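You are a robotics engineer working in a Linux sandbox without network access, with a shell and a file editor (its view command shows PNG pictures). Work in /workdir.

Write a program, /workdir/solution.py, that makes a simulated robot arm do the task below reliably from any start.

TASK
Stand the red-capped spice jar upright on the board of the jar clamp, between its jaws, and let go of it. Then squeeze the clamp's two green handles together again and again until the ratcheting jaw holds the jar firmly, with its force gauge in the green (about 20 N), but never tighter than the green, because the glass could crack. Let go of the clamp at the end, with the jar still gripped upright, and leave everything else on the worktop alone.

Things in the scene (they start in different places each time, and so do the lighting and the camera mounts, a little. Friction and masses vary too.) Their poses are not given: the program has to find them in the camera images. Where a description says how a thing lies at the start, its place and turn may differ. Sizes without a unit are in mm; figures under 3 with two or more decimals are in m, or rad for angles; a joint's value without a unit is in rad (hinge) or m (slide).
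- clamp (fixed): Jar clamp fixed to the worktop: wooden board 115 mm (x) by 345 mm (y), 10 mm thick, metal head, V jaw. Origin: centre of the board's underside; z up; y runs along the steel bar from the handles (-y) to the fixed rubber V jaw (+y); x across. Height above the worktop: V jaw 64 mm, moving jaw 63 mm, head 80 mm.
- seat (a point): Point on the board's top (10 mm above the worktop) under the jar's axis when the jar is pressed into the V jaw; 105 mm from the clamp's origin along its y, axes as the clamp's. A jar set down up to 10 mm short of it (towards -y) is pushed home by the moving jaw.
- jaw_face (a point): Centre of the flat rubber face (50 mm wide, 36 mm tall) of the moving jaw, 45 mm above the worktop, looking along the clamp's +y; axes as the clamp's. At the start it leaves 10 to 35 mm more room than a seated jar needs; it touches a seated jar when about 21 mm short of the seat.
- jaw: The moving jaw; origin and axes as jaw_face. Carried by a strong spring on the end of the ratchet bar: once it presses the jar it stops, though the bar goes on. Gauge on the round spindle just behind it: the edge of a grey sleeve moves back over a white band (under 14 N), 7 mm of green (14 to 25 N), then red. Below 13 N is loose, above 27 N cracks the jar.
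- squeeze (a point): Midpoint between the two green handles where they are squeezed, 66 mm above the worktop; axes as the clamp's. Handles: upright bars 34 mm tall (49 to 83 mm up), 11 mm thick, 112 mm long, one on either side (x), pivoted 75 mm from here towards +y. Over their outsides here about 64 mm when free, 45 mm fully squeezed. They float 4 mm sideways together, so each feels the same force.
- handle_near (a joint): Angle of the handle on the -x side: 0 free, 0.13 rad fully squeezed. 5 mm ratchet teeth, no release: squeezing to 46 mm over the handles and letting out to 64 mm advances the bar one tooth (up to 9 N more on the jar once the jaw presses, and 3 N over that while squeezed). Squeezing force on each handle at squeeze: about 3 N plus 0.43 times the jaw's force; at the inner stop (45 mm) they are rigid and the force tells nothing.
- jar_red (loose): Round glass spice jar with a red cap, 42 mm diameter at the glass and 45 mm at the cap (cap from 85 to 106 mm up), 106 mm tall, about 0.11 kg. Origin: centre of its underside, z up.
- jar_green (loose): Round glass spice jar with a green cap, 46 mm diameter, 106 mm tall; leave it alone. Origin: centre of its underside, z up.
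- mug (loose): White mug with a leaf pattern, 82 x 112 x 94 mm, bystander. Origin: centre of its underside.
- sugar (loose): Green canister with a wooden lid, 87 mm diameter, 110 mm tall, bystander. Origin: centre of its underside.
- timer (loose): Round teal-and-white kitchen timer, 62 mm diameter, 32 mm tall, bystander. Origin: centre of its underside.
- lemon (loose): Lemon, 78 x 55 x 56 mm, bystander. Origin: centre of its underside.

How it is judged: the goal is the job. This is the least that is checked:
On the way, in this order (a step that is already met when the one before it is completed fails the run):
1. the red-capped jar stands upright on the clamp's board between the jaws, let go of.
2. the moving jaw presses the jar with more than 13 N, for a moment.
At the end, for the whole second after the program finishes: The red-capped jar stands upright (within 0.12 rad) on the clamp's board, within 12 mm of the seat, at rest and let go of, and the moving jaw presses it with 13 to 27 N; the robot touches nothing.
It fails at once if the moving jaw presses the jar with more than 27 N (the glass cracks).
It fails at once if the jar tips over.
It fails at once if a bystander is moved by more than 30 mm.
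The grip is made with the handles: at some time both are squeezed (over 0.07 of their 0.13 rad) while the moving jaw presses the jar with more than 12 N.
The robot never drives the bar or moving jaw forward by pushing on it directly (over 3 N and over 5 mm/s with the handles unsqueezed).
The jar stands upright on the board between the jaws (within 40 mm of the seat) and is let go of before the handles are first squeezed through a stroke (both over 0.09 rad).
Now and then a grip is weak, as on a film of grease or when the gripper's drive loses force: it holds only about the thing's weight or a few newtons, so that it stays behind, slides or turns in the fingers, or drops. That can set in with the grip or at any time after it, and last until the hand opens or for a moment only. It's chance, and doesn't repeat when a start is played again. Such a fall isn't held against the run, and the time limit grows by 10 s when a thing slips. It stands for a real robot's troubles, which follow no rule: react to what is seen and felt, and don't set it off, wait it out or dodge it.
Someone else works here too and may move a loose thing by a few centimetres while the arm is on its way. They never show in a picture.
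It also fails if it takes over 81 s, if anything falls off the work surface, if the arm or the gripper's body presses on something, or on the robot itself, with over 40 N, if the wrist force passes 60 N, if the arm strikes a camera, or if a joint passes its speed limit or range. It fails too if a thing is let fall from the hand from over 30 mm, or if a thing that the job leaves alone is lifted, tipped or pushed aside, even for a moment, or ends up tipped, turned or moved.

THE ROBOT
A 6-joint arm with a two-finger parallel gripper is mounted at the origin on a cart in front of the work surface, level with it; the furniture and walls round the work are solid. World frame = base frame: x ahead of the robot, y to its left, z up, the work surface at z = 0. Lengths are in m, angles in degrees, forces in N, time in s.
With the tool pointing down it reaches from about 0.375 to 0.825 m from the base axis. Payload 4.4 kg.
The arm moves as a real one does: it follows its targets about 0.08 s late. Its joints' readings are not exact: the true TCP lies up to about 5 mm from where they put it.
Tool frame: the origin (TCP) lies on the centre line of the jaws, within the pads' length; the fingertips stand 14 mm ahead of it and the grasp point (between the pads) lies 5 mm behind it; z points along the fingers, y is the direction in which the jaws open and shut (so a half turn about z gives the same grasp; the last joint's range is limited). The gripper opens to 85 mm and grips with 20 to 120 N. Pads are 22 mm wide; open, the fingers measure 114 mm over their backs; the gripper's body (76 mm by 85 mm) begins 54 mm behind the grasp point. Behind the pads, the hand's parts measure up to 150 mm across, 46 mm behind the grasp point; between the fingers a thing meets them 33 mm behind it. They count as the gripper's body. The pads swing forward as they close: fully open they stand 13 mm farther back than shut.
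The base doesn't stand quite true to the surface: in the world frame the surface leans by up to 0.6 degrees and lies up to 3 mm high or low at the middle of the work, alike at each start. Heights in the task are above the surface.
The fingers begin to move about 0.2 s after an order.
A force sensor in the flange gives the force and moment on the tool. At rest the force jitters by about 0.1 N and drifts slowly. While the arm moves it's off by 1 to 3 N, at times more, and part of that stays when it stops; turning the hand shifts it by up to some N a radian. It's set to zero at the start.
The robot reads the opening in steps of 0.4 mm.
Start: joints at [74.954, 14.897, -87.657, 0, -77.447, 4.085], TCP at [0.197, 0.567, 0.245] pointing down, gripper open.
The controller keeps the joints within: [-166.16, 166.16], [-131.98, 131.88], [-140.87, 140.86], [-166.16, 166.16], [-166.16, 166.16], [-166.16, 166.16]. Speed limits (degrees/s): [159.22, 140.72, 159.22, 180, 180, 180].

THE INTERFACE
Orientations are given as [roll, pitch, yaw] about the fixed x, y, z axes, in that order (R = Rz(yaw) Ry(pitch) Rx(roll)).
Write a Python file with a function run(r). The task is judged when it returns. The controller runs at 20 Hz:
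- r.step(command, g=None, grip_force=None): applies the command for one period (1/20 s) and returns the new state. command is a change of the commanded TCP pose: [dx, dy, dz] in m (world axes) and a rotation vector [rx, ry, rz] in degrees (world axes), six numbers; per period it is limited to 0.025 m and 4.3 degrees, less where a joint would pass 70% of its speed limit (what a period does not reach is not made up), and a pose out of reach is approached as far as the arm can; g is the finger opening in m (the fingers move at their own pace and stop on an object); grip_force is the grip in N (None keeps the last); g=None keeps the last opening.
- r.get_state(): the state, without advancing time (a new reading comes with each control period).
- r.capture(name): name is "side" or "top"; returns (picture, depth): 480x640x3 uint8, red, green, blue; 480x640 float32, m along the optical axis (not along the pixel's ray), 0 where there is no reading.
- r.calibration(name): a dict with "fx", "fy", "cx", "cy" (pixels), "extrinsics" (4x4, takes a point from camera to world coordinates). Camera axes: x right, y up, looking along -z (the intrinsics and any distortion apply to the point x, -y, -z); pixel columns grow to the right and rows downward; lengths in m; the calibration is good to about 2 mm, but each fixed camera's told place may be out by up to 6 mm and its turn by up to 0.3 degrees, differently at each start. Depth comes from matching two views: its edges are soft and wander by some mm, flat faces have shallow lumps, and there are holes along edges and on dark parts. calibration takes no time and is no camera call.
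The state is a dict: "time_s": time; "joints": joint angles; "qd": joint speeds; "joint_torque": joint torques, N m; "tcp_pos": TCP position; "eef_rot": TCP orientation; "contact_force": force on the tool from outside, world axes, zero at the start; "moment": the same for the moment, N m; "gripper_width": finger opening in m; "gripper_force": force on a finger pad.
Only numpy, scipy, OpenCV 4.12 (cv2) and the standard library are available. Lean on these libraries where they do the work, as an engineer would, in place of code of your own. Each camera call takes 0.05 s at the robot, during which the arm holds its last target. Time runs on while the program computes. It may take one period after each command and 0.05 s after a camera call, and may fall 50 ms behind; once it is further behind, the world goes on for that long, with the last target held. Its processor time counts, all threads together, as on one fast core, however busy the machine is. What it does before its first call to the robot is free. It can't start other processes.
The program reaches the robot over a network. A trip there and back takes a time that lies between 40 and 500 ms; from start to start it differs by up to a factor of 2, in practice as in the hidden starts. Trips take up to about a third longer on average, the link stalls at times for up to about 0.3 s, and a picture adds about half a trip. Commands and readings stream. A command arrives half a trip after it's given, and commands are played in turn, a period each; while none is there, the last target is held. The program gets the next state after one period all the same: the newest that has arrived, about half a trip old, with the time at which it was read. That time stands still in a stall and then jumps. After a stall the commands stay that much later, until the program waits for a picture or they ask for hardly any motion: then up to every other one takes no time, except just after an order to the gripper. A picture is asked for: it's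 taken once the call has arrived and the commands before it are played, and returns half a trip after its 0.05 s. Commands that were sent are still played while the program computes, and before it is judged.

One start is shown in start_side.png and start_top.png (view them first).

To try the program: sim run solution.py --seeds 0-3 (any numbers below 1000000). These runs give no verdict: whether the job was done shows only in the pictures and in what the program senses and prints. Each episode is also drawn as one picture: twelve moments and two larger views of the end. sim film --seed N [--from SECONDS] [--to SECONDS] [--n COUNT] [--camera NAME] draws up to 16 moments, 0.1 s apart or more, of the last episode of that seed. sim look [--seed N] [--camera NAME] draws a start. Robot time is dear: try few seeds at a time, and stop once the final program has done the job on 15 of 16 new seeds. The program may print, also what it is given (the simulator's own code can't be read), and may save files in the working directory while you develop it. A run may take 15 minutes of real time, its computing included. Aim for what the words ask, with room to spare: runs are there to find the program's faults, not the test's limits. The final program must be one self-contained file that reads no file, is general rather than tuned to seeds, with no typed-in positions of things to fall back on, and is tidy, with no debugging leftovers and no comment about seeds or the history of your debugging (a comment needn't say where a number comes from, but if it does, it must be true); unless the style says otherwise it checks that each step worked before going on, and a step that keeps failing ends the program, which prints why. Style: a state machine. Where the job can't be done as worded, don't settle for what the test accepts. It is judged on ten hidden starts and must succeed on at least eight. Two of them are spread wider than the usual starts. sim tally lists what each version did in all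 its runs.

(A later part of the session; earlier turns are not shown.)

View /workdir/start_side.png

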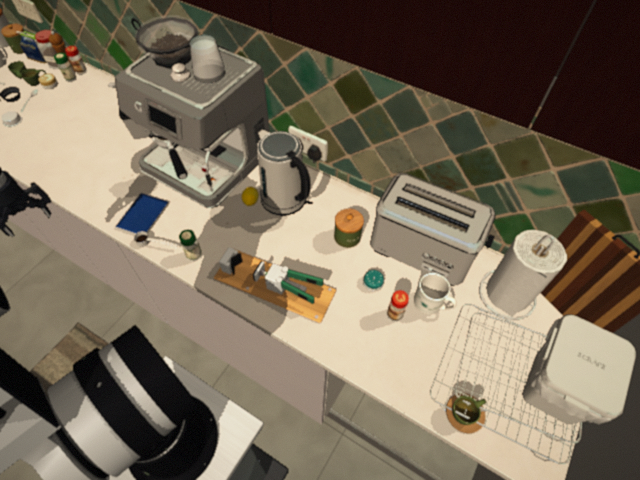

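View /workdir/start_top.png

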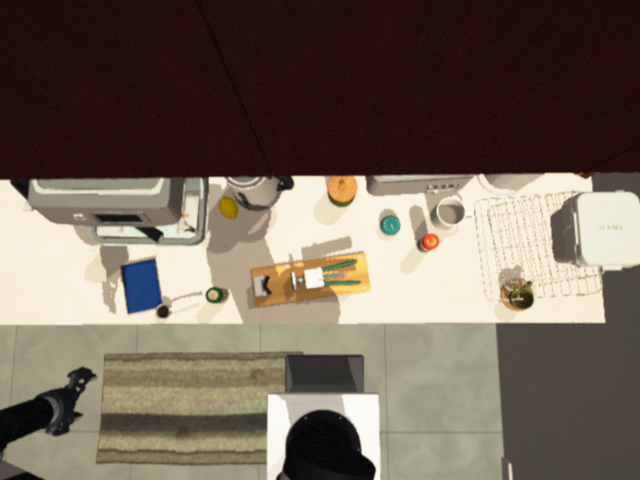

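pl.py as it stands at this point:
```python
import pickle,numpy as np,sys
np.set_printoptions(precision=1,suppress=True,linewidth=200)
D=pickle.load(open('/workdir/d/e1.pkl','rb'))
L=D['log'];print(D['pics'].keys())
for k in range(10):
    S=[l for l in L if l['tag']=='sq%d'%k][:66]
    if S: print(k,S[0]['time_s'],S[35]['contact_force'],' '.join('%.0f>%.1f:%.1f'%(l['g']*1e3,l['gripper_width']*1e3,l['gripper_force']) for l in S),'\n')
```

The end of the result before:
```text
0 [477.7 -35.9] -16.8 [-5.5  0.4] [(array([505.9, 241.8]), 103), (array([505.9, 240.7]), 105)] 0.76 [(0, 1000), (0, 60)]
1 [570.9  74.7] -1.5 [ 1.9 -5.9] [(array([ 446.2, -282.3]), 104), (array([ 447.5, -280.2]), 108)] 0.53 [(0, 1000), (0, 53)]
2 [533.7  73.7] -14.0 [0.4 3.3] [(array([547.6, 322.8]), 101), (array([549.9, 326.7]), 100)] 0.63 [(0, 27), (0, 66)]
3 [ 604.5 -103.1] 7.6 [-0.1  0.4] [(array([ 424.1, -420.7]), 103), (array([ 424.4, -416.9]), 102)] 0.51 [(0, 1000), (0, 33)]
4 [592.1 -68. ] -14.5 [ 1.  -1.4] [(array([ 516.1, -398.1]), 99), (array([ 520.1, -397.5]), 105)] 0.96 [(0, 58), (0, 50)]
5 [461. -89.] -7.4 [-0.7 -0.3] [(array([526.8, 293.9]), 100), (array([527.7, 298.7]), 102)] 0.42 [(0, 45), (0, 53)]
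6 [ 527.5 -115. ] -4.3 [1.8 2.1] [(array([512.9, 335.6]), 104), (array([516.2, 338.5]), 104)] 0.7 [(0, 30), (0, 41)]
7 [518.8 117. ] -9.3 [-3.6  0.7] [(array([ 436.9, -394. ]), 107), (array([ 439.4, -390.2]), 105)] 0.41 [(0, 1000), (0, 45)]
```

```bash
cd /workdir; cat solution.py hook.py > dev.py; sim run dev.py --seeds 0-2
```

```text
seed 0: ran (64.84 s, 0.34 s of it while the program computed)
  peaks (forces smoothed over 0.04 s; joint_speed as a share of its limit): {'wrist_N': 38.84, 'joint_speed': 0.46}
  printed:
    probe: the last tooth did not catch; trying again.
    probe: the last tooth did not catch; trying again.
    probe: the last tooth did not catch; trying again.
    Stopped in probe: the last tooth did not catch.
    survey@0.0 approach@0.0 grasp@2.8 lift@5.2 carry@6.1 line_up@7.8 set_down@10.0 check_placed@18.3 straddle@19.8 stroke@25.1 probe@45.2 stroke@47.2 probe@50.7 stroke@52.6 probe@57.3 stroke@59.1 probe@61.5
    [('appro', [-4.1, -0.1, -0.5]), ('lift', [4.1, -0.5, 5.4]), ('line_', [-2.1, -1.0, 3.7]), ('check', [5.4, 5.3, 4.4]), ('check', [-0.1, -5.4])]
    F [(3.1, -0.3), (7.6, -0.2), (7.8, -0.6), (7.6, -1.1), (14.8, -0.6), (20.7, -1.9), (-3.0, 0.0), (28.2, -2.4), (-1.5, 4.1), (14.9, 9.9), (17.6, -3.4), (-1.9, 3.8), (15.1, 9.3), (-2.8, -1.1)] idle 2.119973197809486 pickup 0.060198
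    {'grasp': 8, 'lift': 8, 'set_down': 29, 'stroke': 39, 'probe': 39}
    log 4266_252
seed 1: ran (56.84 s, 0.31 s of it while the program computed)
  peaks (forces smoothed over 0.04 s; joint_speed as a share of its limit): {'wrist_N': 35.03, 'joint_speed': 0.52}
  printed:
    Done: the jaw holds the jar with about 19.6 N after 8 strokes.
    survey@0.0 approach@0.0 grasp@4.5 lift@6.9 carry@7.8 line_up@10.9 set_down@13.2 check_placed@21.9 straddle@23.4 stroke@28.6 probe@49.9 let_go@52.1 final_check@54.3
    [('appro', [0.4, 0.8, 1.7]), ('lift', None), ('line_', [5.5, -1.0, 6.6]), ('check', [8.6, 10.4, 1.7]), ('check', [3.5, -10.9]), ('final', [8.8, 14.2, 209.4]), ('final', [3.7, 0.7])]
    F [(1.4, -1.0), (1.9, 0.4), (1.0, 0.5), (1.3, 0.8), (2.8, 0.5), (4.0, 0.6), (11.3, -0.2), (19.6, -0.5), (18.3, 0.2)] idle 3.051845407462679 pickup 0.064389
    {'approach': 8, 'grasp': 8, 'lift': 8, 'carry': 8, 'set_down': 17, 'stroke': 35, 'probe': 35, 'let_go': 23}
    log 4263_145
seed 2: ran (49.58 s, 0.74 s of it while the program computed)
  peaks (forces smoothed over 0.04 s; joint_speed as a share of its limit): {'wrist_N': 36.1, 'joint_speed': 0.41}; upsets: ['jar_red was moved 19 mm at 2.4 s']
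  printed:
    lift: the jar slipped as it was lifted; trying again.
    Done: the jaw holds the jar with about 19.6 N after 6 strokes.
    survey@0.0 approach@0.0 grasp@3.5 lift@5.8 approach@7.4 grasp@8.0 lift@10.3 carry@11.1 line_up@12.5 set_down@14.4 check_placed@21.9 straddle@23.2 stroke@27.9 probe@43.2 let_go@45.4 final_check@47.4
    [('appro', [-2.2, 18.0, -3.8]), ('appro', [-3.0, -4.1, -2.0]), ('lift', [-10.0, -6.8, -2.3]), ('appro', [-1.9, 3.6, -6.5]), ('lift', [-1.8, -0.6, 4.6]), ('line_', [4.7, -2.0, 2.3]), ('check', [4.9, 3.5, 2.1]), ('check', [0.0, -8.6]), ('final', [6.8, 54.9, 204.6]), ('final', [-0.0, 1.8])]
    F [(1.1, -0.5), (2.5, -0.7), (2.8, -0.2), (4.5, -0.4), (11.8, -0.8), (19.6, -1.7), (19.6, -4.2)] idle 3.21976246595284 pickup 0.063246
    {'lift': 8, 'set_down': 16, 'stroke': 36, 'probe': 36, 'let_go': 26}
    log 4128_71
seed 0 drawn, picture: /workdir/pics/film_16_0.png
seed 1 drawn, picture: /workdir/pics/film_16_1.png
seed 2 drawn, picture: /workdir/pics/film_16_2.png
3 run
```

```bash
cd /workdir; cat > pl.py <<'E'
import pickle,numpy as np,sys
np.set_printoptions(precision=1,suppress=True,linewidth=200)
D=pickle.load(open('d/r_%s.pkl'%sys.argv[1],'rb'))
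if len(sys.argv)>2:
    t0,t1=map(float,sys.argv[2:4]); k=int(sys.argv[4]) if len(sys.argv)>4 else 1
    for l in [l for l in D['log'] if t0<=l['time_s']<=t1][::k]: print(l['tag'],round(l['time_s'],2),np.array(l['c'][:3])*1e3,l['tcp_pos']*1e3,l['contact_force'],l['g'] and round(l['g']*1e3,1),round(l['gripper_width']*1e3,1),round(l['gripper_force'],1))
else:
    for S in D['strokes']: print(' '.join('%.1f:%.1f'%(w*1e3,f)+('(%.0f)'%x if abs(x)>2 else '') for w,f,x in S[5:]),'\n')
E
python3 pl.py 4266_252; echo =====; python3 pl.py 4263_145;  python3 pl.py 4266_252 10 28 4; python3 pl.py 4266_252 43.5 48 2
```

View /workdir/pics/film_16_0.png

```text
72.0:0.0(-4) 70.1:0.0(-3) 69.3:0.0(-3) 68.6:0.4(-2) 68.6:0.4(-2) 68.6:0.4(-2) 67.8:0.5(-2) 67.1:0.5 66.3:0.6(-2) 65.5:0.6 64.8:1.3(-3) 64.0:1.7(-3) 63.2:3.4(-3) 62.5:2.8(-3) 61.3:2.7(-3) 60.6:2.8(-3) 60.6:2.9(-3) 59.8:2.9(-3) 58.3:2.9(-3) 57.9:2.9(-3) 54.5:3.1(-3) 53.7:3.1(-3) 52.6:3.2(-3) 51.8:3.2(-3) 51.1:2.0(-3) 50.7:2.4(-3) 50.7:3.4(-3) 49.5:3.1(-3) 48.8:3.1(-3) 48.0:3.9(-3) 47.2:4.2(-3) 47.2:3.7(-2) 46.5:4.0(-2) 45.0:5.1(-3) 44.2:10.5(-3) 

72.0:0.0 72.0:0.0 72.0:0.0 72.0:0.0 72.0:0.0 70.1:0.5 69.3:0.5 68.6:0.5 67.8:0.4 67.1:0.5 65.9:0.5 65.2:0.9 64.0:1.5(2) 63.6:2.2(2) 62.9:2.8 62.1:2.9 61.3:2.9(2) 60.2:3.5 59.4:3.5 58.7:3.6 58.3:2.9(2) 57.5:2.9 56.8:3.0 56.0:3.0(2) 55.6:3.0 54.9:3.0 52.6:3.1 51.1:3.3(2) 51.1:2.4(2) 49.9:3.1(2) 49.1:3.3(3) 48.4:3.4(2) 48.0:4.1(2) 47.6:3.9(4) 46.9:4.0(4) 46.1:4.2(5) 45.3:4.6(4) 44.6:7.5(4) 

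72.0:0.0 72.0:0.0 71.6:0.0 70.1:0.0 69.3:0.0 69.3:0.0 68.6:0.0 67.8:0.0 67.1:0.0 65.9:0.1 65.5:0.6 64.4:1.3 63.6:2.1 62.9:2.9 62.1:2.9 61.3:2.9 61.3:2.9 60.6:2.9 59.1:3.0 58.3:3.0 57.1:3.3 56.4:3.9 55.6:4.1 54.9:4.3 54.9:4.3 54.1:4.6 53.3:4.7 52.6:4.9 51.1:5.5 50.3:5.6 49.5:5.7 48.8:6.0(-2) 48.4:6.7 47.2:6.9 46.1:8.5 45.7:9.5 45.3:9.2 44.6:11.0 

62.1:0.6 62.1:0.6 62.1:0.6 62.1:0.6 62.1:0.6 60.2:1.4 59.4:1.4 58.7:1.3 57.9:1.2 57.5:1.5 56.4:1.4 55.2:1.5 54.5:1.5 53.7:1.5 53.0:1.5 52.2:1.5 51.8:2.4 51.1:4.1 49.9:5.6 49.5:5.8 48.4:6.1 47.6:6.5 46.9:7.4 46.1:8.8 45.3:9.4 44.6:12.4 

61.3:0.6 61.3:0.6 61.3:0.6 61.3:0.6 59.8:1.3 58.7:1.4 57.9:1.5 57.1:1.4 56.4:1.4 55.6:1.3 55.6:1.5 54.9:1.5 53.3:1.5 52.2:1.5 51.4:2.7 50.7:4.4 49.9:5.7 49.5:5.8 48.8:6.5 47.6:6.6 46.9:7.5 46.1:8.8 45.3:9.3 44.6:12.2 

61.3:0.6 61.3:0.6 61.3:0.6 61.3:0.6 60.2:1.3 58.7:1.4 57.9:1.4 57.1:1.4 56.4:1.5 55.6:1.4 54.9:1.4 53.7:1.5 53.0:1.6 52.2:1.6 51.4:2.7 50.7:4.3 49.9:5.8(-2) 48.4:6.1 47.6:6.6 46.9:7.4 46.1:8.5 45.3:9.4 44.6:11.9 

65.2:0.0 65.2:0.0 65.2:0.0 65.2:0.0 65.2:0.0 63.6:3.2 62.1:6.1 61.0:5.7 60.2:5.9 59.4:6.0 58.7:6.4 57.9:6.4 57.1:6.6 56.4:7.0 56.4:7.0 55.6:7.2 54.1:7.5 53.0:7.9 52.2:8.1 51.4:8.4 50.7:8.5 49.9:8.8 49.1:9.4 48.4:9.2 47.6:9.7 46.9:10.9 46.1:12.4 45.0:13.1 44.6:16.6 

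65.2:0.0 65.2:0.0 65.2:0.0 65.2:0.0 61.7:7.7 61.0:8.5 60.2:8.8 59.8:9.1(-2) 59.1:9.2(-2) 57.9:9.4(-2) 57.1:9.6(-3) 56.4:9.9(-2) 55.6:10.2(-2) 54.9:10.4(-2) 54.5:11.0(-3) 53.3:11.2(-3) 52.2:10.9(-3) 51.4:11.3(-3) 50.7:11.6(-3) 49.9:11.9(-3) 49.1:12.2(-3) 48.4:12.0(-3) 47.6:12.7(-3) 46.9:13.9 46.1:15.8 45.3:16.8(-2) 44.6:20.2 

65.2:0.5 65.2:0.5 65.2:0.5 65.2:0.5 62.9:1.3 62.9:1.3 62.1:1.2 61.3:1.3 61.3:1.3 61.0:1.4 60.6:1.4 59.4:1.2 59.1:1.3 58.3:1.2 57.9:1.3 57.5:1.2 56.8:1.4 56.4:1.3 56.4:1.4 56.0:1.4 54.9:1.5 54.9:1.5 53.7:1.4 

65.2:0.0 65.2:0.0 65.2:0.0 64.8:2.1 63.2:5.4 62.5:7.0 61.7:8.6 61.0:10.3 59.8:12.7(-2) 59.4:11.9 58.3:12.5 57.5:12.8(-2) 56.8:13.5(-2) 56.4:12.9 55.6:13.2 54.5:14.2(-3) 53.7:14.3(-3) 53.0:14.7(-2) 52.2:14.1(-2) 52.2:14.9(-2) 51.1:15.2(-2) 49.5:15.8(-3) 48.8:16.1(-3) 48.0:16.4(-3) 47.2:17.1(-3) 46.5:18.6 46.1:19.1(-2) 45.3:20.5(-3) 45.3:20.8(-3) 45.0:20.8(-3) 45.0:20.8(-3) 45.0:20.8(-3) 45.0:20.8(-2) 45.0:20.9 45.0:20.9(-2) 45.0:20.9(-2) 45.0:20.9(-2) 45.0:20.9(-3) 45.0:20.9(-2) 45.0:20.9(-3) 45.0:20.9(-2) 45.0:20.9(-2) 45.0:20.9(-2) 45.0:20.9(-2) 45.0:20.9(-2) 45.0:20.9(-2) 45.0:20.9(-2) 45.0:20.9(-3) 45.0:20.9(-2) 45.0:20.9(-2) 

65.2:0.8 65.2:0.8 65.2:1.2 65.2:1.2 63.6:1.3(2) 62.9:1.3(2) 61.7:1.4(3) 61.3:1.5(3) 61.0:1.5(3) 60.6:1.4(3) 60.2:1.3(2) 59.4:1.4(3) 59.4:1.3(2) 58.7:1.3(2) 58.3:1.4(2) 57.9:1.5(3) 57.5:1.6(3) 56.8:1.6(2) 56.4:1.5(2) 55.6:1.5(2) 55.2:2.0(4) 54.9:2.4(5) 54.5:2.9(6) 

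65.2:0.5 65.2:0.5 65.2:0.5 64.8:0.7 62.9:1.5(2) 62.5:1.4 61.7:1.4 60.6:1.5(2) 60.2:1.4 59.4:1.4 58.7:1.5 57.9:1.5 56.4:1.6(2) 55.6:1.6(2) 54.9:2.4(4) 54.1:3.1(5) 53.7:3.4(6) 53.0:4.2(7) 51.8:5.2(9) 50.7:6.5(9) 49.9:8.5(9) 49.9:8.9(9) 49.1:11.3(10) 48.4:13.4(10) 47.6:15.0(10) 46.9:17.1(9) 46.1:17.9(10) 45.3:20.1(10) 

65.2:0.3 65.2:0.2 65.2:0.2 64.8:0.3 62.9:1.3 62.1:1.4 61.7:1.3 61.0:1.3 60.2:1.3 59.4:1.3 58.3:1.4 57.5:1.4 56.4:1.4 55.6:1.5 54.9:1.4 54.1:1.5 53.7:1.4 53.0:2.7 52.2:4.4 50.7:7.5 50.3:8.5 49.5:10.1(-2) 49.1:10.8(-3) 48.4:12.5(-3) 48.4:12.5(-3) 47.6:14.7(-3) 46.1:18.3(-3) 45.3:19.7(-3) 44.6:22.7(-4) 

65.2:0.8 65.2:1.2(2) 65.2:1.2(2) 65.2:1.2(2) 63.2:1.3(3) 62.5:1.5(3) 62.1:1.5(2) 61.7:1.4(3) 61.3:1.4(3) 61.0:1.4(2) 60.6:1.1(3) 59.8:1.4(3) 59.4:1.4(3) 58.7:1.5(3) 57.9:1.5(3) 57.9:1.3(2) 57.1:1.4(3) 56.8:1.5(3) 56.0:1.6(4) 55.6:1.5(3) 55.2:1.9(3) 54.5:2.7(6) 

65.2:0.4 65.2:0.4 65.2:0.4 65.2:0.4 63.2:1.0 62.5:1.4(2) 61.7:1.3 60.6:1.5(2) 60.2:1.4(2) 59.4:1.4 58.7:1.4(2) 57.1:1.6(3) 56.4:1.6(3) 55.6:1.6(3) 54.9:1.7(3) 54.5:2.2(4) 53.3:3.2(6) 52.6:3.8(7) 51.4:5.2(9) 51.1:6.3(8) 50.3:8.0(8) 49.9:9.0(8) 49.1:11.0(9) 48.0:14.8(9) 47.6:15.7(9) 46.9:17.7(9) 46.1:18.3(9) 45.3:20.0(10) 

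65.2:0.3 65.2:0.2 65.2:0.2 65.2:0.2 62.5:1.3 61.7:1.3 61.0:1.4 60.6:1.2 59.8:1.2 59.8:1.2 59.4:1.4 58.7:1.3 58.3:1.4 57.9:1.3 57.1:1.4 56.8:1.4 56.4:1.4 56.0:1.5 55.6:1.5 54.9:1.3 54.5:1.3 

=====
72.0:0.0 72.0:0.0 72.0:0.0 72.0:0.0 70.1:0.0 69.3:0.4 68.6:0.2 67.4:0.6 66.7:0.4 65.9:0.4 65.2:0.4 64.4:1.1 63.6:2.7 62.9:2.9 62.1:3.0 61.3:3.0 60.6:3.0 59.8:2.8 59.1:2.8 58.3:3.0 57.5:2.9 56.8:2.9 55.6:3.0 54.9:3.0 54.5:3.7 53.7:3.7 52.6:3.1 51.8:3.0 51.1:2.6 50.3:3.1 49.5:3.2 48.8:3.2 47.6:3.2 46.9:3.8 46.1:4.5 45.3:4.3 44.6:6.9 

69.3:0.0 69.3:0.0 69.3:0.0 69.3:0.0 67.8:0.0 66.7:0.5 65.9:0.4 65.2:1.1 64.4:1.5 63.6:3.1 62.9:2.9 62.1:2.7 61.3:2.7 60.2:2.8 59.8:3.5 59.1:3.5 57.9:2.9 57.1:3.0 56.4:3.0 55.6:3.0 54.9:3.0 54.1:3.1 53.0:3.0 52.2:3.0 51.8:3.7 51.4:2.1 50.7:3.5 49.1:3.2 48.4:3.3 48.0:3.9 47.6:3.3 46.1:4.5 45.3:4.3 44.6:6.8 

69.3:0.0 69.3:0.0 69.3:0.0 69.3:0.0 67.8:0.0 66.7:0.5 65.9:0.4 65.2:1.1 64.4:1.5 63.6:2.9 62.9:2.8 61.7:2.8 61.0:2.8 60.2:2.9 59.4:2.9 58.7:2.9 57.9:3.0 57.1:3.0 56.4:2.9 55.6:3.0 54.9:3.0 53.7:3.1 53.0:3.1 52.2:3.1 51.4:2.1 51.4:2.1 50.7:3.0 49.1:3.2 48.4:3.3 47.6:3.4 46.9:3.7 46.1:4.5 45.3:4.6 44.6:7.9 

69.3:0.0 69.3:0.0 69.3:0.0 69.3:0.0 67.8:0.2 66.7:0.4 65.9:0.4 65.2:1.1 64.4:1.5 63.6:3.1 62.9:2.9 61.7:2.9 61.0:2.9 60.2:2.8 59.4:2.9 58.7:2.9 57.9:2.9 57.1:3.0 56.4:3.0 55.6:3.0 54.9:3.2 53.0:3.1 52.2:3.1 51.4:2.1 50.7:3.6 49.9:3.2 49.1:3.3 48.4:3.3 47.6:3.4 47.2:4.6 43.4:16.8 

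69.3:0.0 69.3:0.0 69.3:0.0 69.3:0.0 68.2:0.0 67.1:0.6 66.7:0.4 65.9:0.4 65.2:1.1 64.0:2.3 63.6:2.7 62.9:3.0 61.3:2.9 60.6:2.8 59.4:2.8 58.7:2.8 57.9:2.9 57.1:2.9 56.8:3.6 56.0:3.6 54.9:3.3 54.1:3.0 53.3:3.1 52.6:3.2 52.2:3.1 50.3:3.9 49.5:4.0 49.1:3.3 48.4:3.4 47.6:3.4 46.1:4.5 45.3:4.5 44.6:8.5 

69.3:0.0 69.3:0.0 69.3:0.0 67.8:0.0 66.7:0.4 65.9:0.4 65.2:1.1 64.4:1.5 63.6:2.9 62.9:2.9 62.5:3.4 61.7:3.5 60.6:3.5 59.8:2.8 59.1:2.9 58.3:3.5 57.5:3.6 56.8:3.6 56.0:3.6 55.2:3.6 54.9:3.1 54.1:3.1 52.6:3.9 52.2:3.1 51.4:3.9 50.3:4.2 49.5:4.4 49.1:4.5 48.4:4.8 47.6:5.0 46.9:6.0 46.1:7.1 44.6:9.6 

69.3:0.0 69.3:0.0 69.3:0.0 69.3:0.0 66.7:0.4 65.9:0.5 65.2:1.1 64.4:1.7 63.6:3.2 62.9:3.9 62.1:4.1 61.0:4.3 60.6:4.6 59.8:4.8 57.9:5.1 57.1:5.3 56.4:5.4 55.6:5.8 54.9:6.0 54.1:6.1 53.3:6.5 52.6:6.6 51.8:6.8 51.1:7.1 50.3:7.0 49.5:7.8 48.8:7.6 48.0:7.9 47.2:9.0 46.5:10.1 45.3:11.1 44.6:13.7 

69.3:0.0 69.3:0.0 69.3:0.0 69.3:0.0 67.8:0.0 66.7:0.3 65.2:0.5 64.8:1.5 64.4:2.5 63.6:4.2 62.9:5.7 62.1:7.1 61.0:7.9 59.8:7.6 59.1:7.9 58.3:8.5 57.5:8.7 57.1:8.4 56.4:8.6 55.6:8.6 54.9:9.1 54.9:8.8 54.1:9.1 52.6:9.6 51.8:9.8 50.7:10.6 49.9:11.1 48.8:11.4 48.0:11.1 47.2:12.2 46.5:13.5 45.7:15.1 45.3:14.9 44.6:17.8 

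69.3:0.0 69.3:0.0 69.3:0.0 69.3:0.0 67.8:0.0 66.7:0.5 66.3:0.7 65.9:1.0(2) 65.5:0.9(2) 65.2:1.5(2) 64.4:2.9 64.0:4.0 63.6:5.0 62.9:6.0 62.5:6.9 62.1:8.0 61.7:9.0 61.0:10.7 60.6:10.3 60.2:10.6 59.8:10.5 59.1:11.2 58.7:10.8 58.3:11.1 57.5:11.1 56.8:11.8 

set_down 10.0 [0. 0. 0.] [513.3  61.8 181.5] [ 4.7 -1.1 -1.2] 25.0 43.8 20.6
set_down 10.23 [0. 0. 0.] [505.6  57.5 158.7] [ 3.5 -1.9 -2. ] 25.0 43.8 20.6
set_down 10.43 [0. 0. 0.] [505.5  56.5 157.8] [ 4.9 -2.2 -1. ] 25.0 43.8 20.6
set_down 10.61 [0. 0. 0.] [505.7  56.4 158.4] [ 4.6 -2.5 -1.3] 25.0 43.8 20.6
set_down 10.82 [0. 0. 0.] [506.4  56.5 160.4] [ 4.2 -2.5 -1.1] 25.0 43.8 20.6
set_down 11.03 [ 0.   0.  -0.4] [506.5  56.5 160.6] [ 4.1 -1.7 -1.2] 25.0 43.8 20.6
set_down 11.19 [ 0.   0.  -0.4] [506.7  56.1 160.8] [ 3.8 -2.  -1.6] 25.0 43.8 20.6
set_down 11.42 [0. 0. 0.] [507.7  56.3 160.7] [ 3.8 -2.5 -1.9] 25.0 43.8 20.6
set_down 11.62 [0. 0. 0.] [508.5  56.5 160.7] [ 3.9 -1.8 -1.3] 25.0 43.8 20.6
set_down 11.82 [0. 0. 0.] [508.6  56.5 160.7] [ 4.2 -1.9 -1.2] 25.0 43.8 20.6
set_down 11.99 [ 0.   0.  -0.4] [508.2  56.4 159.6] [ 4.7 -1.9 -1.6] 25.0 43.8 20.6
set_down 12.22 [ 0.   0.  -0.1] [507.8  56.3 158.6] [ 4.2 -1.7 -1.5] 25.0 43.8 20.6
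set_down 12.43 [ 0.   0.  -0.2] [508.3  56.4 157.7] [ 4.1 -1.5 -1.2] 25.0 43.8 20.6
set_down 12.62 [ 0.   0.  -0.4] [507.   56.2 155.9] [ 4.7 -1.8 -1.3] 25.0 43.8 20.6
set_down 12.82 [ 0.   0.  -0.1] [507.7  56.2 155.5] [ 5.  -1.7 -1.3] 25.0 43.8 20.6
set_down 13.02 [ 0.   0.  -0.4] [507.1  56.2 153.5] [ 5.3 -2.7 -1.4] 25.0 43.8 20.6
set_down 13.18 [ 0.   0.  -0.4] [506.8  56.1 152.6] [ 4.6 -1.9 -1. ] 25.0 43.8 20.6
set_down 13.39 [ 0.   0.  -0.1] [507.7  56.3 152.2] [ 4.4 -2.3 -0.9] 25.0 43.8 20.6
set_down 13.62 [ 0.   0.  -0.4] [506.8  56.1 149.6] [ 4.2 -2.6 -1.7] 25.0 43.8 20.6
set_down 13.78 [0. 0. 0.] [507.1  56.2 149.2] [ 4.6 -2.1 -1.1] 25.0 43.8 20.6
set_down 14.0 [ 0.   0.  -0.6] [507.7  56.3 148.5] [ 4.2 -1.7 -0.8] 25.0 43.8 20.6
set_down 14.22 [ 0.   0.  -2.1] [506.7  56.1 147.5] [ 4.2 -1.6 -1.1] 25.0 43.8 20.6
set_down 14.43 [ 0.   0.  -2.9] [507.8  56.3 145.7] [ 4.4 -2.6 -1.7] 25.0 43.8 20.6
set_down 14.62 [ 0.   0.  -2.8] [507.4  56.2 136.5] [ 4.2 -2.7 -1.4] 25.0 43.8 20.6
set_down 14.79 [ 0.   0.  -1.8] [506.8  56.1 125.9] [ 4.5 -2.4 -0.8] 25.0 43.8 20.6
set_down 15.03 [ 0.   0.  -0.2] [506.8  56.1 113. ] [ 4.  -2.4 -1.5] 25.0 43.8 20.6
set_down 15.22 [0. 0. 0.] [506.8  56.1 106.6] [ 4.5 -2.3 -1.3] 25.0 43.8 20.6
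set_down 15.43 [ 0.   0.  -0.3] [506.9  56.1 105.5] [ 4.6 -2.5 -1. ] 25.0 43.8 20.6
set_down 15.62 [ 0.   0.  -0.3] [506.8  56.5 105.4] [ 3.9 -2.3 -1.3] 25.0 43.8 20.6
set_down 15.83 [ 0.   0.  -0.3] [507.9  56.7 105.5] [ 4.4 -1.8 -1.2] 25.0 43.8 20.6
set_down 16.02 [ 0.   0.  -0.3] [507.6  56.7 104.4] [ 4.6 -2.5 -1. ] 25.0 43.8 20.6
set_down 16.2 [ 0.   0.  -0.3] [506.6  56.5 102.5] [ 4.5 -2.3 -1.6] 25.0 43.8 20.6
set_down 16.4 [ 0.   0.  -0.3] [507.   56.5 102. ] [ 3.6 -2.4 -1.1] 25.0 43.8 20.6
set_down 16.6 [ 0.   0.  -0.3] [507.3  56.6 101.4] [ 4.4 -2.1 -1.1] 25.0 43.8 20.6
set_down 16.82 [ 0.   0.  -0.3] [507.6  56.7 100.7] [ 4.5 -1.9 -1.3] 25.0 43.8 20.6
set_down 17.02 [ 0.   0.  -0.3] [506.9  56.5  99.1] [ 5.7 -3.4 15.2] 25.0 43.8 21.6
set_down 17.2 [0. 0. 0.] [507.4  56.6  99.1] [ 3.9 -2.7 22.2] 85.0 43.8 21.8
set_down 17.42 [0. 0. 0.] [507.7  56.6  98.9] [ 5.8 -6.8 23.4] 85.0 43.8 21.8
set_down 17.62 [0. 0. 0.] [507.5  56.7  98.8] [ 4.4 -2.3 -0.3] 85.0 57.1 0.0
set_down 17.82 [0. 0. 0.] [507.5  56.6  98.7] [ 3.8 -2.3 -0.3] 85.0 83.4 0.0
set_down 18.01 [0.  0.  8.4] [506.8  56.5  98.7] [ 4.1 -2.1 -0. ] 85.0 85.0 0.0
set_down 18.19 [0.  0.  6.7] [503.4  55.9  99.6] [ 3.7 -3.5 -1.5] 85.0 85.0 0.0
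check_placed 18.82 [-0.9 -3.1 -0.3] [507.4  56.7 161.9] [ 4.2 -1.2 -0.2] 85.0 85.0 0.0
check_placed 19.03 [ -3.1 -10.4  -1. ] [506.6  56.  159.5] [ 4.7 -1.9  0.1] 85.0 85.0 0.0
check_placed 19.22 [ -4.1 -14.   -1.4] [504.3  40.8 158.3] [ 3.6 -0.2  1.7] 85.0 85.0 0.0
check_placed 19.43 [ -3.8 -12.7  -1.3] [488.9  -3.9 153.6] [ 2.3  0.5 -0.4] 85.0 85.0 0.0
check_placed 19.59 [-2.1 -7.1 -0.7] [476.  -48.2 150.7] [ 1.8  0.9 -1.1] 85.0 85.0 0.0
straddle 19.83 [ 0.   0.  -1.3] [ 457.9 -109.2  145.2] [-1.2 -0.6 -1.8] 85.0 85.0 0.0
straddle 20.01 [ 0.   0.  -7.6] [ 451.5 -132.5  143.8] [-0.7  0.1 -1. ] 85.0 85.0 0.0
straddle 20.22 [ 0.   0.  -1.3] [ 454.5 -135.6  137.7] [-1.5 -0.4  1.5] 85.0 85.0 0.0
straddle 20.42 [0. 0. 0.] [ 450.6 -134.1  105.8] [ 0.2  0.6 -0.5] 85.0 85.0 0.0
straddle 20.64 [0. 0. 0.] [ 447.2 -132.6   92.3] [-0.  -0.3 -0.3] 85.0 85.0 0.0
straddle 20.83 [0. 0. 0.] [ 449.6 -132.7   96.4] [-1.  -0.1  0.7] 85.0 85.0 0.0
straddle 20.98 [0. 0. 0.] [ 450.4 -132.8   97.9] [-0.8  0.3 -0.7] 85.0 85.0 0.0
straddle 21.23 [ 0.   0.  -0.5] [ 450.5 -132.8   97.9] [-0.7  0.1 -0.7] 85.0 85.0 0.0
straddle 21.43 [ 0.  0. -0.] [ 450.6 -132.8   97.9] [-1.1  0.6 -0.7] 85.0 85.0 0.0
straddle 21.57 [0. 0. 0.] [ 451.6 -133.    97.9] [-0.7  0.9 -0.8] 85.0 85.0 0.0
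straddle 21.82 [ 0.   0.  -0.2] [ 452.1 -133.1   97.3] [-0.   0.6 -0.4] 85.0 85.0 0.0
straddle 22.02 [ 0.   0.  -0.5] [ 451.2 -132.9   95.5] [-0.7  0.5 -0.1] 85.0 85.0 0.0
straddle 22.15 [ 0.   0.  -0.1] [ 451.  -132.9   95. ] [-1.3  0.7 -0.3] 85.0 85.0 0.0
straddle 22.44 [ 0.   0.  -0.5] [ 451.8 -133.1   93.4] [-0.5  0.8 -0. ] 85.0 85.0 0.0
straddle 22.63 [ 0.   0.  -0.1] [ 452.  -133.1   93.1] [-0.7  0.2 -0.2] 85.0 85.0 0.0
straddle 22.79 [ 0.   0.  -0.2] [ 452.6 -133.2   92.8] [-0.4  0.6 -0.2] 85.0 85.0 0.0
straddle 23.02 [ 0.   0.  -0.5] [ 452.6 -133.2   91.3] [-0.7  0.1  0.5] 85.0 85.0 0.0
straddle 23.23 [ 0.  0. -0.] [ 453.3 -133.3   91.3] [-1.   0.4  1. ] 85.0 85.0 0.0
straddle 23.43 [ 0.   0.  -0.5] [ 452.2 -133.1   89.4] [-0.4  0.5  0.4] 85.0 85.0 0.0
straddle 23.63 [ 0.   0.  -0.4] [ 451.3 -132.9   88.5] [-0.5  0.   0.1] 85.0 85.0 0.0
straddle 23.81 [ 0.   0.  -0.4] [ 452.1 -133.1   87.7] [-0.5  0.3  0.2] 85.0 85.0 0.0
straddle 24.02 [ 0.   0.  -0.5] [ 450.5 -132.8   85.1] [-0.6  0.6 -0.5] 85.0 85.0 0.0
straddle 24.06 [0. 0. 0.] [ 450.6 -132.8   85.1] [-0.6  0.2 -0.7] 85.0 85.0 0.0
straddle 24.43 [ 0.   0.  -0.2] [ 451.3 -133.    84.1] [-0.3 -0.3  0.7] 85.0 85.0 0.0
straddle 24.63 [0. 0. 0.] [ 451.7 -133.    83. ] [-0.7  0.8  0.2] 85.0 85.0 0.0
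straddle 24.83 [ 0.   0.  -1.9] [ 450.8 -132.8   81.5] [-1.2  0.8  0.3] 85.0 85.0 0.0
straddle 25.02 [ 0.   0.  -1.3] [ 451.4 -133.    81.4] [-0.6  0.1 -0.2] 85.0 85.0 0.0
stroke 25.23 [0. 0. 0.] [ 452.  -133.1   73.7] [ 0.2 -1.4  0.5] 72.0 85.0 0.0
stroke 25.38 [0. 0. 0.] [ 449.3 -132.6   67.5] [-0.5 -0.   0.1] 72.0 85.0 0.0
stroke 25.63 [0. 0. 0.] [ 449.2 -132.8   67.2] [ 0.1 -0.1  0.8] 70.0 72.0 0.0
stroke 25.78 [0. 0. 0.] [ 449.5 -132.9   67.8] [-0.3  0.7  0.8] 66.8 72.0 0.0
stroke 26.04 [0. 0. 0.] [ 450.6 -133.2   69.7] [-0.6  0.1  0.8] 63.6 70.1 0.0
stroke 26.23 [0. 0. 0.] [ 450.7 -133.2   69.8] [ 0.3 -0.6  1.2] 60.4 68.6 0.4
stroke 26.43 [0. 0. 0.] [ 450.7 -133.2   69.8] [ 0.7 -0.6  1.7] 57.2 65.5 0.6
stroke 26.63 [0. 0. 0.] [ 450.7 -133.2   69.8] [-1.3 -3.   4.4] 54.0 62.5 2.8
stroke 26.81 [0. 0. 0.] [ 450.7 -133.2   69.8] [-0.9 -1.7  5.4] 50.8 59.8 2.9
stroke 26.92 [0. 0. 0.] [ 450.7 -133.2   69.8] [-0.7 -1.4  5.5] 47.6 57.9 2.9
stroke 27.23 [0. 0. 0.] [ 450.7 -133.2   69.8] [-1.2 -2.2  6. ] 44.4 52.6 3.2
stroke 27.43 [0. 0. 0.] [ 450.7 -133.2   69.8] [-0.6 -1.4  3.1] 43.2 50.7 3.4
stroke 27.63 [0. 0. 0.] [ 450.7 -133.2   69.8] [-1.5 -3.9  6.2] 43.2 47.2 4.2
stroke 27.83 [0. 0. 0.] [ 450.8 -133.3   69.9] [-1.5 -3.4 11.1] 43.2 44.2 10.5
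stroke 43.52 [0. 0. 0.] [ 452.6 -132.4   70.5] [-0.5  0.6 -0.3] 62.4 65.2 0.0
stroke 43.59 [0. 0. 0.] [ 452.6 -132.4   70.5] [-0.7  0.7 -0.4] 60.8 65.2 0.0
stroke 43.72 [0. 0. 0.] [ 452.6 -132.5   70.5] [-0.9  0.3 -0.3] 59.2 65.2 0.0
stroke 43.81 [0. 0. 0.] [ 452.6 -132.4   70.5] [-0.7  0.2 -0.1] 57.6 65.2 0.0
stroke 43.88 [0. 0. 0.] [ 452.6 -132.5   70.5] [-0.5  0.3 -0.2] 56.0 65.2 0.0
stroke 44.03 [0. 0. 0.] [ 452.6 -132.5   70.6] [ -5.4 -11.5   7.5] 54.4 61.7 7.7
stroke 44.13 [0. 0. 0.] [ 452.6 -132.6   70.6] [ -6.4 -13.1   9.6] 52.8 60.2 8.8
stroke 44.21 [0. 0. 0.] [ 452.5 -132.8   70.6] [ -6.2 -10.5  11.1] 51.2 59.1 9.2
stroke 44.33 [0. 0. 0.] [ 452.5 -132.9   70.6] [ -6.4 -10.8  13. ] 49.6 57.1 9.6
stroke 44.43 [0. 0. 0.] [ 452.5 -132.9   70.6] [ -6.7 -12.7  15. ] 48.0 55.6 10.2
stroke 44.5 [0. 0. 0.] [ 452.5 -132.9   70.6] [ -6.9 -12.6  16. ] 46.4 54.5 11.0
stroke 44.64 [0. 0. 0.] [ 452.5 -132.9   70.6] [ -6.3 -10.5  17. ] 44.8 52.2 10.9
stroke 44.73 [0. 0. 0.] [ 452.5 -132.9   70.6] [ -6.7 -11.   18.3] 43.2 50.7 11.6
stroke 44.83 [0. 0. 0.] [ 452.5 -132.9   70.6] [ -6.9 -11.7  20. ] 43.2 49.1 12.2
stroke 44.93 [0. 0. 0.] [ 452.5 -132.9   70.6] [-6.1 -9.1 21. ] 43.2 47.6 12.7
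stroke 45.02 [0. 0. 0.] [ 452.6 -132.9   70.7] [ -6.  -11.7  26.2] 43.2 46.1 15.8
stroke 45.14 [0. 0. 0.] [ 452.6 -133.    70.7] [ -7.  -14.9  30.1] 43.2 44.6 20.2
probe 45.18 [0. 0. 0.] [ 452.6 -133.    70.7] [ -6.7 -15.2  30.5] 65.2 44.2 21.0
probe 45.33 [0. 0. 0.] [ 452.6 -133.    70.7] [ -6.7 -15.3  30.4] 65.2 44.2 21.0
probe 45.42 [0. 0. 0.] [ 452.6 -133.    70.7] [ -6.8 -15.3  30.5] 65.2 44.2 21.0
probe 45.51 [0. 0. 0.] [ 452.6 -133.    70.7] [ -6.9 -15.2  30.3] 65.2 44.2 21.0
probe 45.56 [0. 0. 0.] [ 452.6 -133.    70.7] [ -6.7 -15.4  30.5] 65.2 44.2 21.0
probe 45.72 [0. 0. 0.] [ 452.5 -132.8   70.5] [-0.4  0.7 -0.5] 65.2 61.0 0.0
probe 45.83 [0. 0. 0.] [ 452.5 -132.8   70.5] [ 0.5 -0.2 -0.4] 63.2 65.2 0.5
probe 45.92 [0. 0. 0.] [ 452.5 -132.8   70.5] [ 0.3 -0.  -0.1] 62.2 65.2 0.5
probe 45.98 [0. 0. 0.] [ 452.5 -132.8   70.5] [ 0.4 -0.  -0.1] 61.2 65.2 0.5
probe 46.13 [0. 0. 0.] [ 452.5 -132.8   70.5] [ 0.3  0.1 -0.1] 60.2 65.2 0.5
probe 46.2 [0. 0. 0.] [ 452.5 -132.8   70.5] [ 0.5 -0.1 -0.3] 59.2 65.2 0.5
probe 46.3 [0. 0. 0.] [ 452.5 -132.8   70.5] [-0.7 -0.7  1.3] 58.2 62.9 1.3
probe 46.44 [0. 0. 0.] [ 452.5 -132.8   70.5] [-0.6 -0.3  2. ] 57.2 61.3 1.3
probe 46.48 [0. 0. 0.] [ 452.5 -132.8   70.5] [-1.1 -1.5  2. ] 56.2 61.0 1.4
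probe 46.63 [0. 0. 0.] [ 452.5 -132.8   70.5] [-0.3 -0.   2.3] 55.2 59.4 1.2
probe 46.73 [0. 0. 0.] [ 452.5 -132.8   70.5] [-0.3 -0.2  2.2] 54.2 58.3 1.2
probe 46.83 [0. 0. 0.] [ 452.5 -132.8   70.5] [-0.5  0.1  2.4] 53.3 57.5 1.2
probe 46.93 [0. 0. 0.] [ 452.5 -132.8   70.5] [-0.1  0.1  2.4] 53.3 56.4 1.3
probe 46.99 [0. 0. 0.] [ 452.5 -132.8   70.5] [-0.4 -0.3  2.1] 53.3 56.0 1.4
probe 47.1 [0. 0. 0.] [ 452.5 -132.8   70.5] [-0.5 -0.5  2.6] 53.3 54.9 1.5
probe 47.23 [0. 0. 0.] [ 452.5 -132.8   70.6] [-0.6 -0.2  2.6] 65.2 53.3 1.4
stroke 47.32 [0. 0. 0.] [ 452.5 -132.8   70.6] [-0.7 -0.5  2.6] 65.2 53.3 1.5
stroke 47.42 [0. 0. 0.] [ 452.5 -132.8   70.5] [-0.5 -0.9  2.7] 65.2 53.3 1.5
stroke 47.53 [0. 0. 0.] [ 452.5 -132.8   70.6] [-0.5 -1.   2.6] 65.2 53.3 1.5
stroke 47.63 [0. 0. 0.] [ 452.5 -132.8   70.5] [0.2 0.5 0.6] 65.2 54.1 0.4
stroke 47.73 [0. 0. 0.] [ 452.5 -132.8   70.5] [-0.7  0.2  0.1] 65.2 64.8 0.0
stroke 47.8 [0. 0. 0.] [ 452.5 -132.8   70.5] [-0.1  0.6  0.1] 62.4 65.2 0.2
stroke 47.92 [0. 0. 0.] [ 452.5 -132.8   70.5] [-0.4  0.1 -0.2] 60.8 65.2 0.0
```

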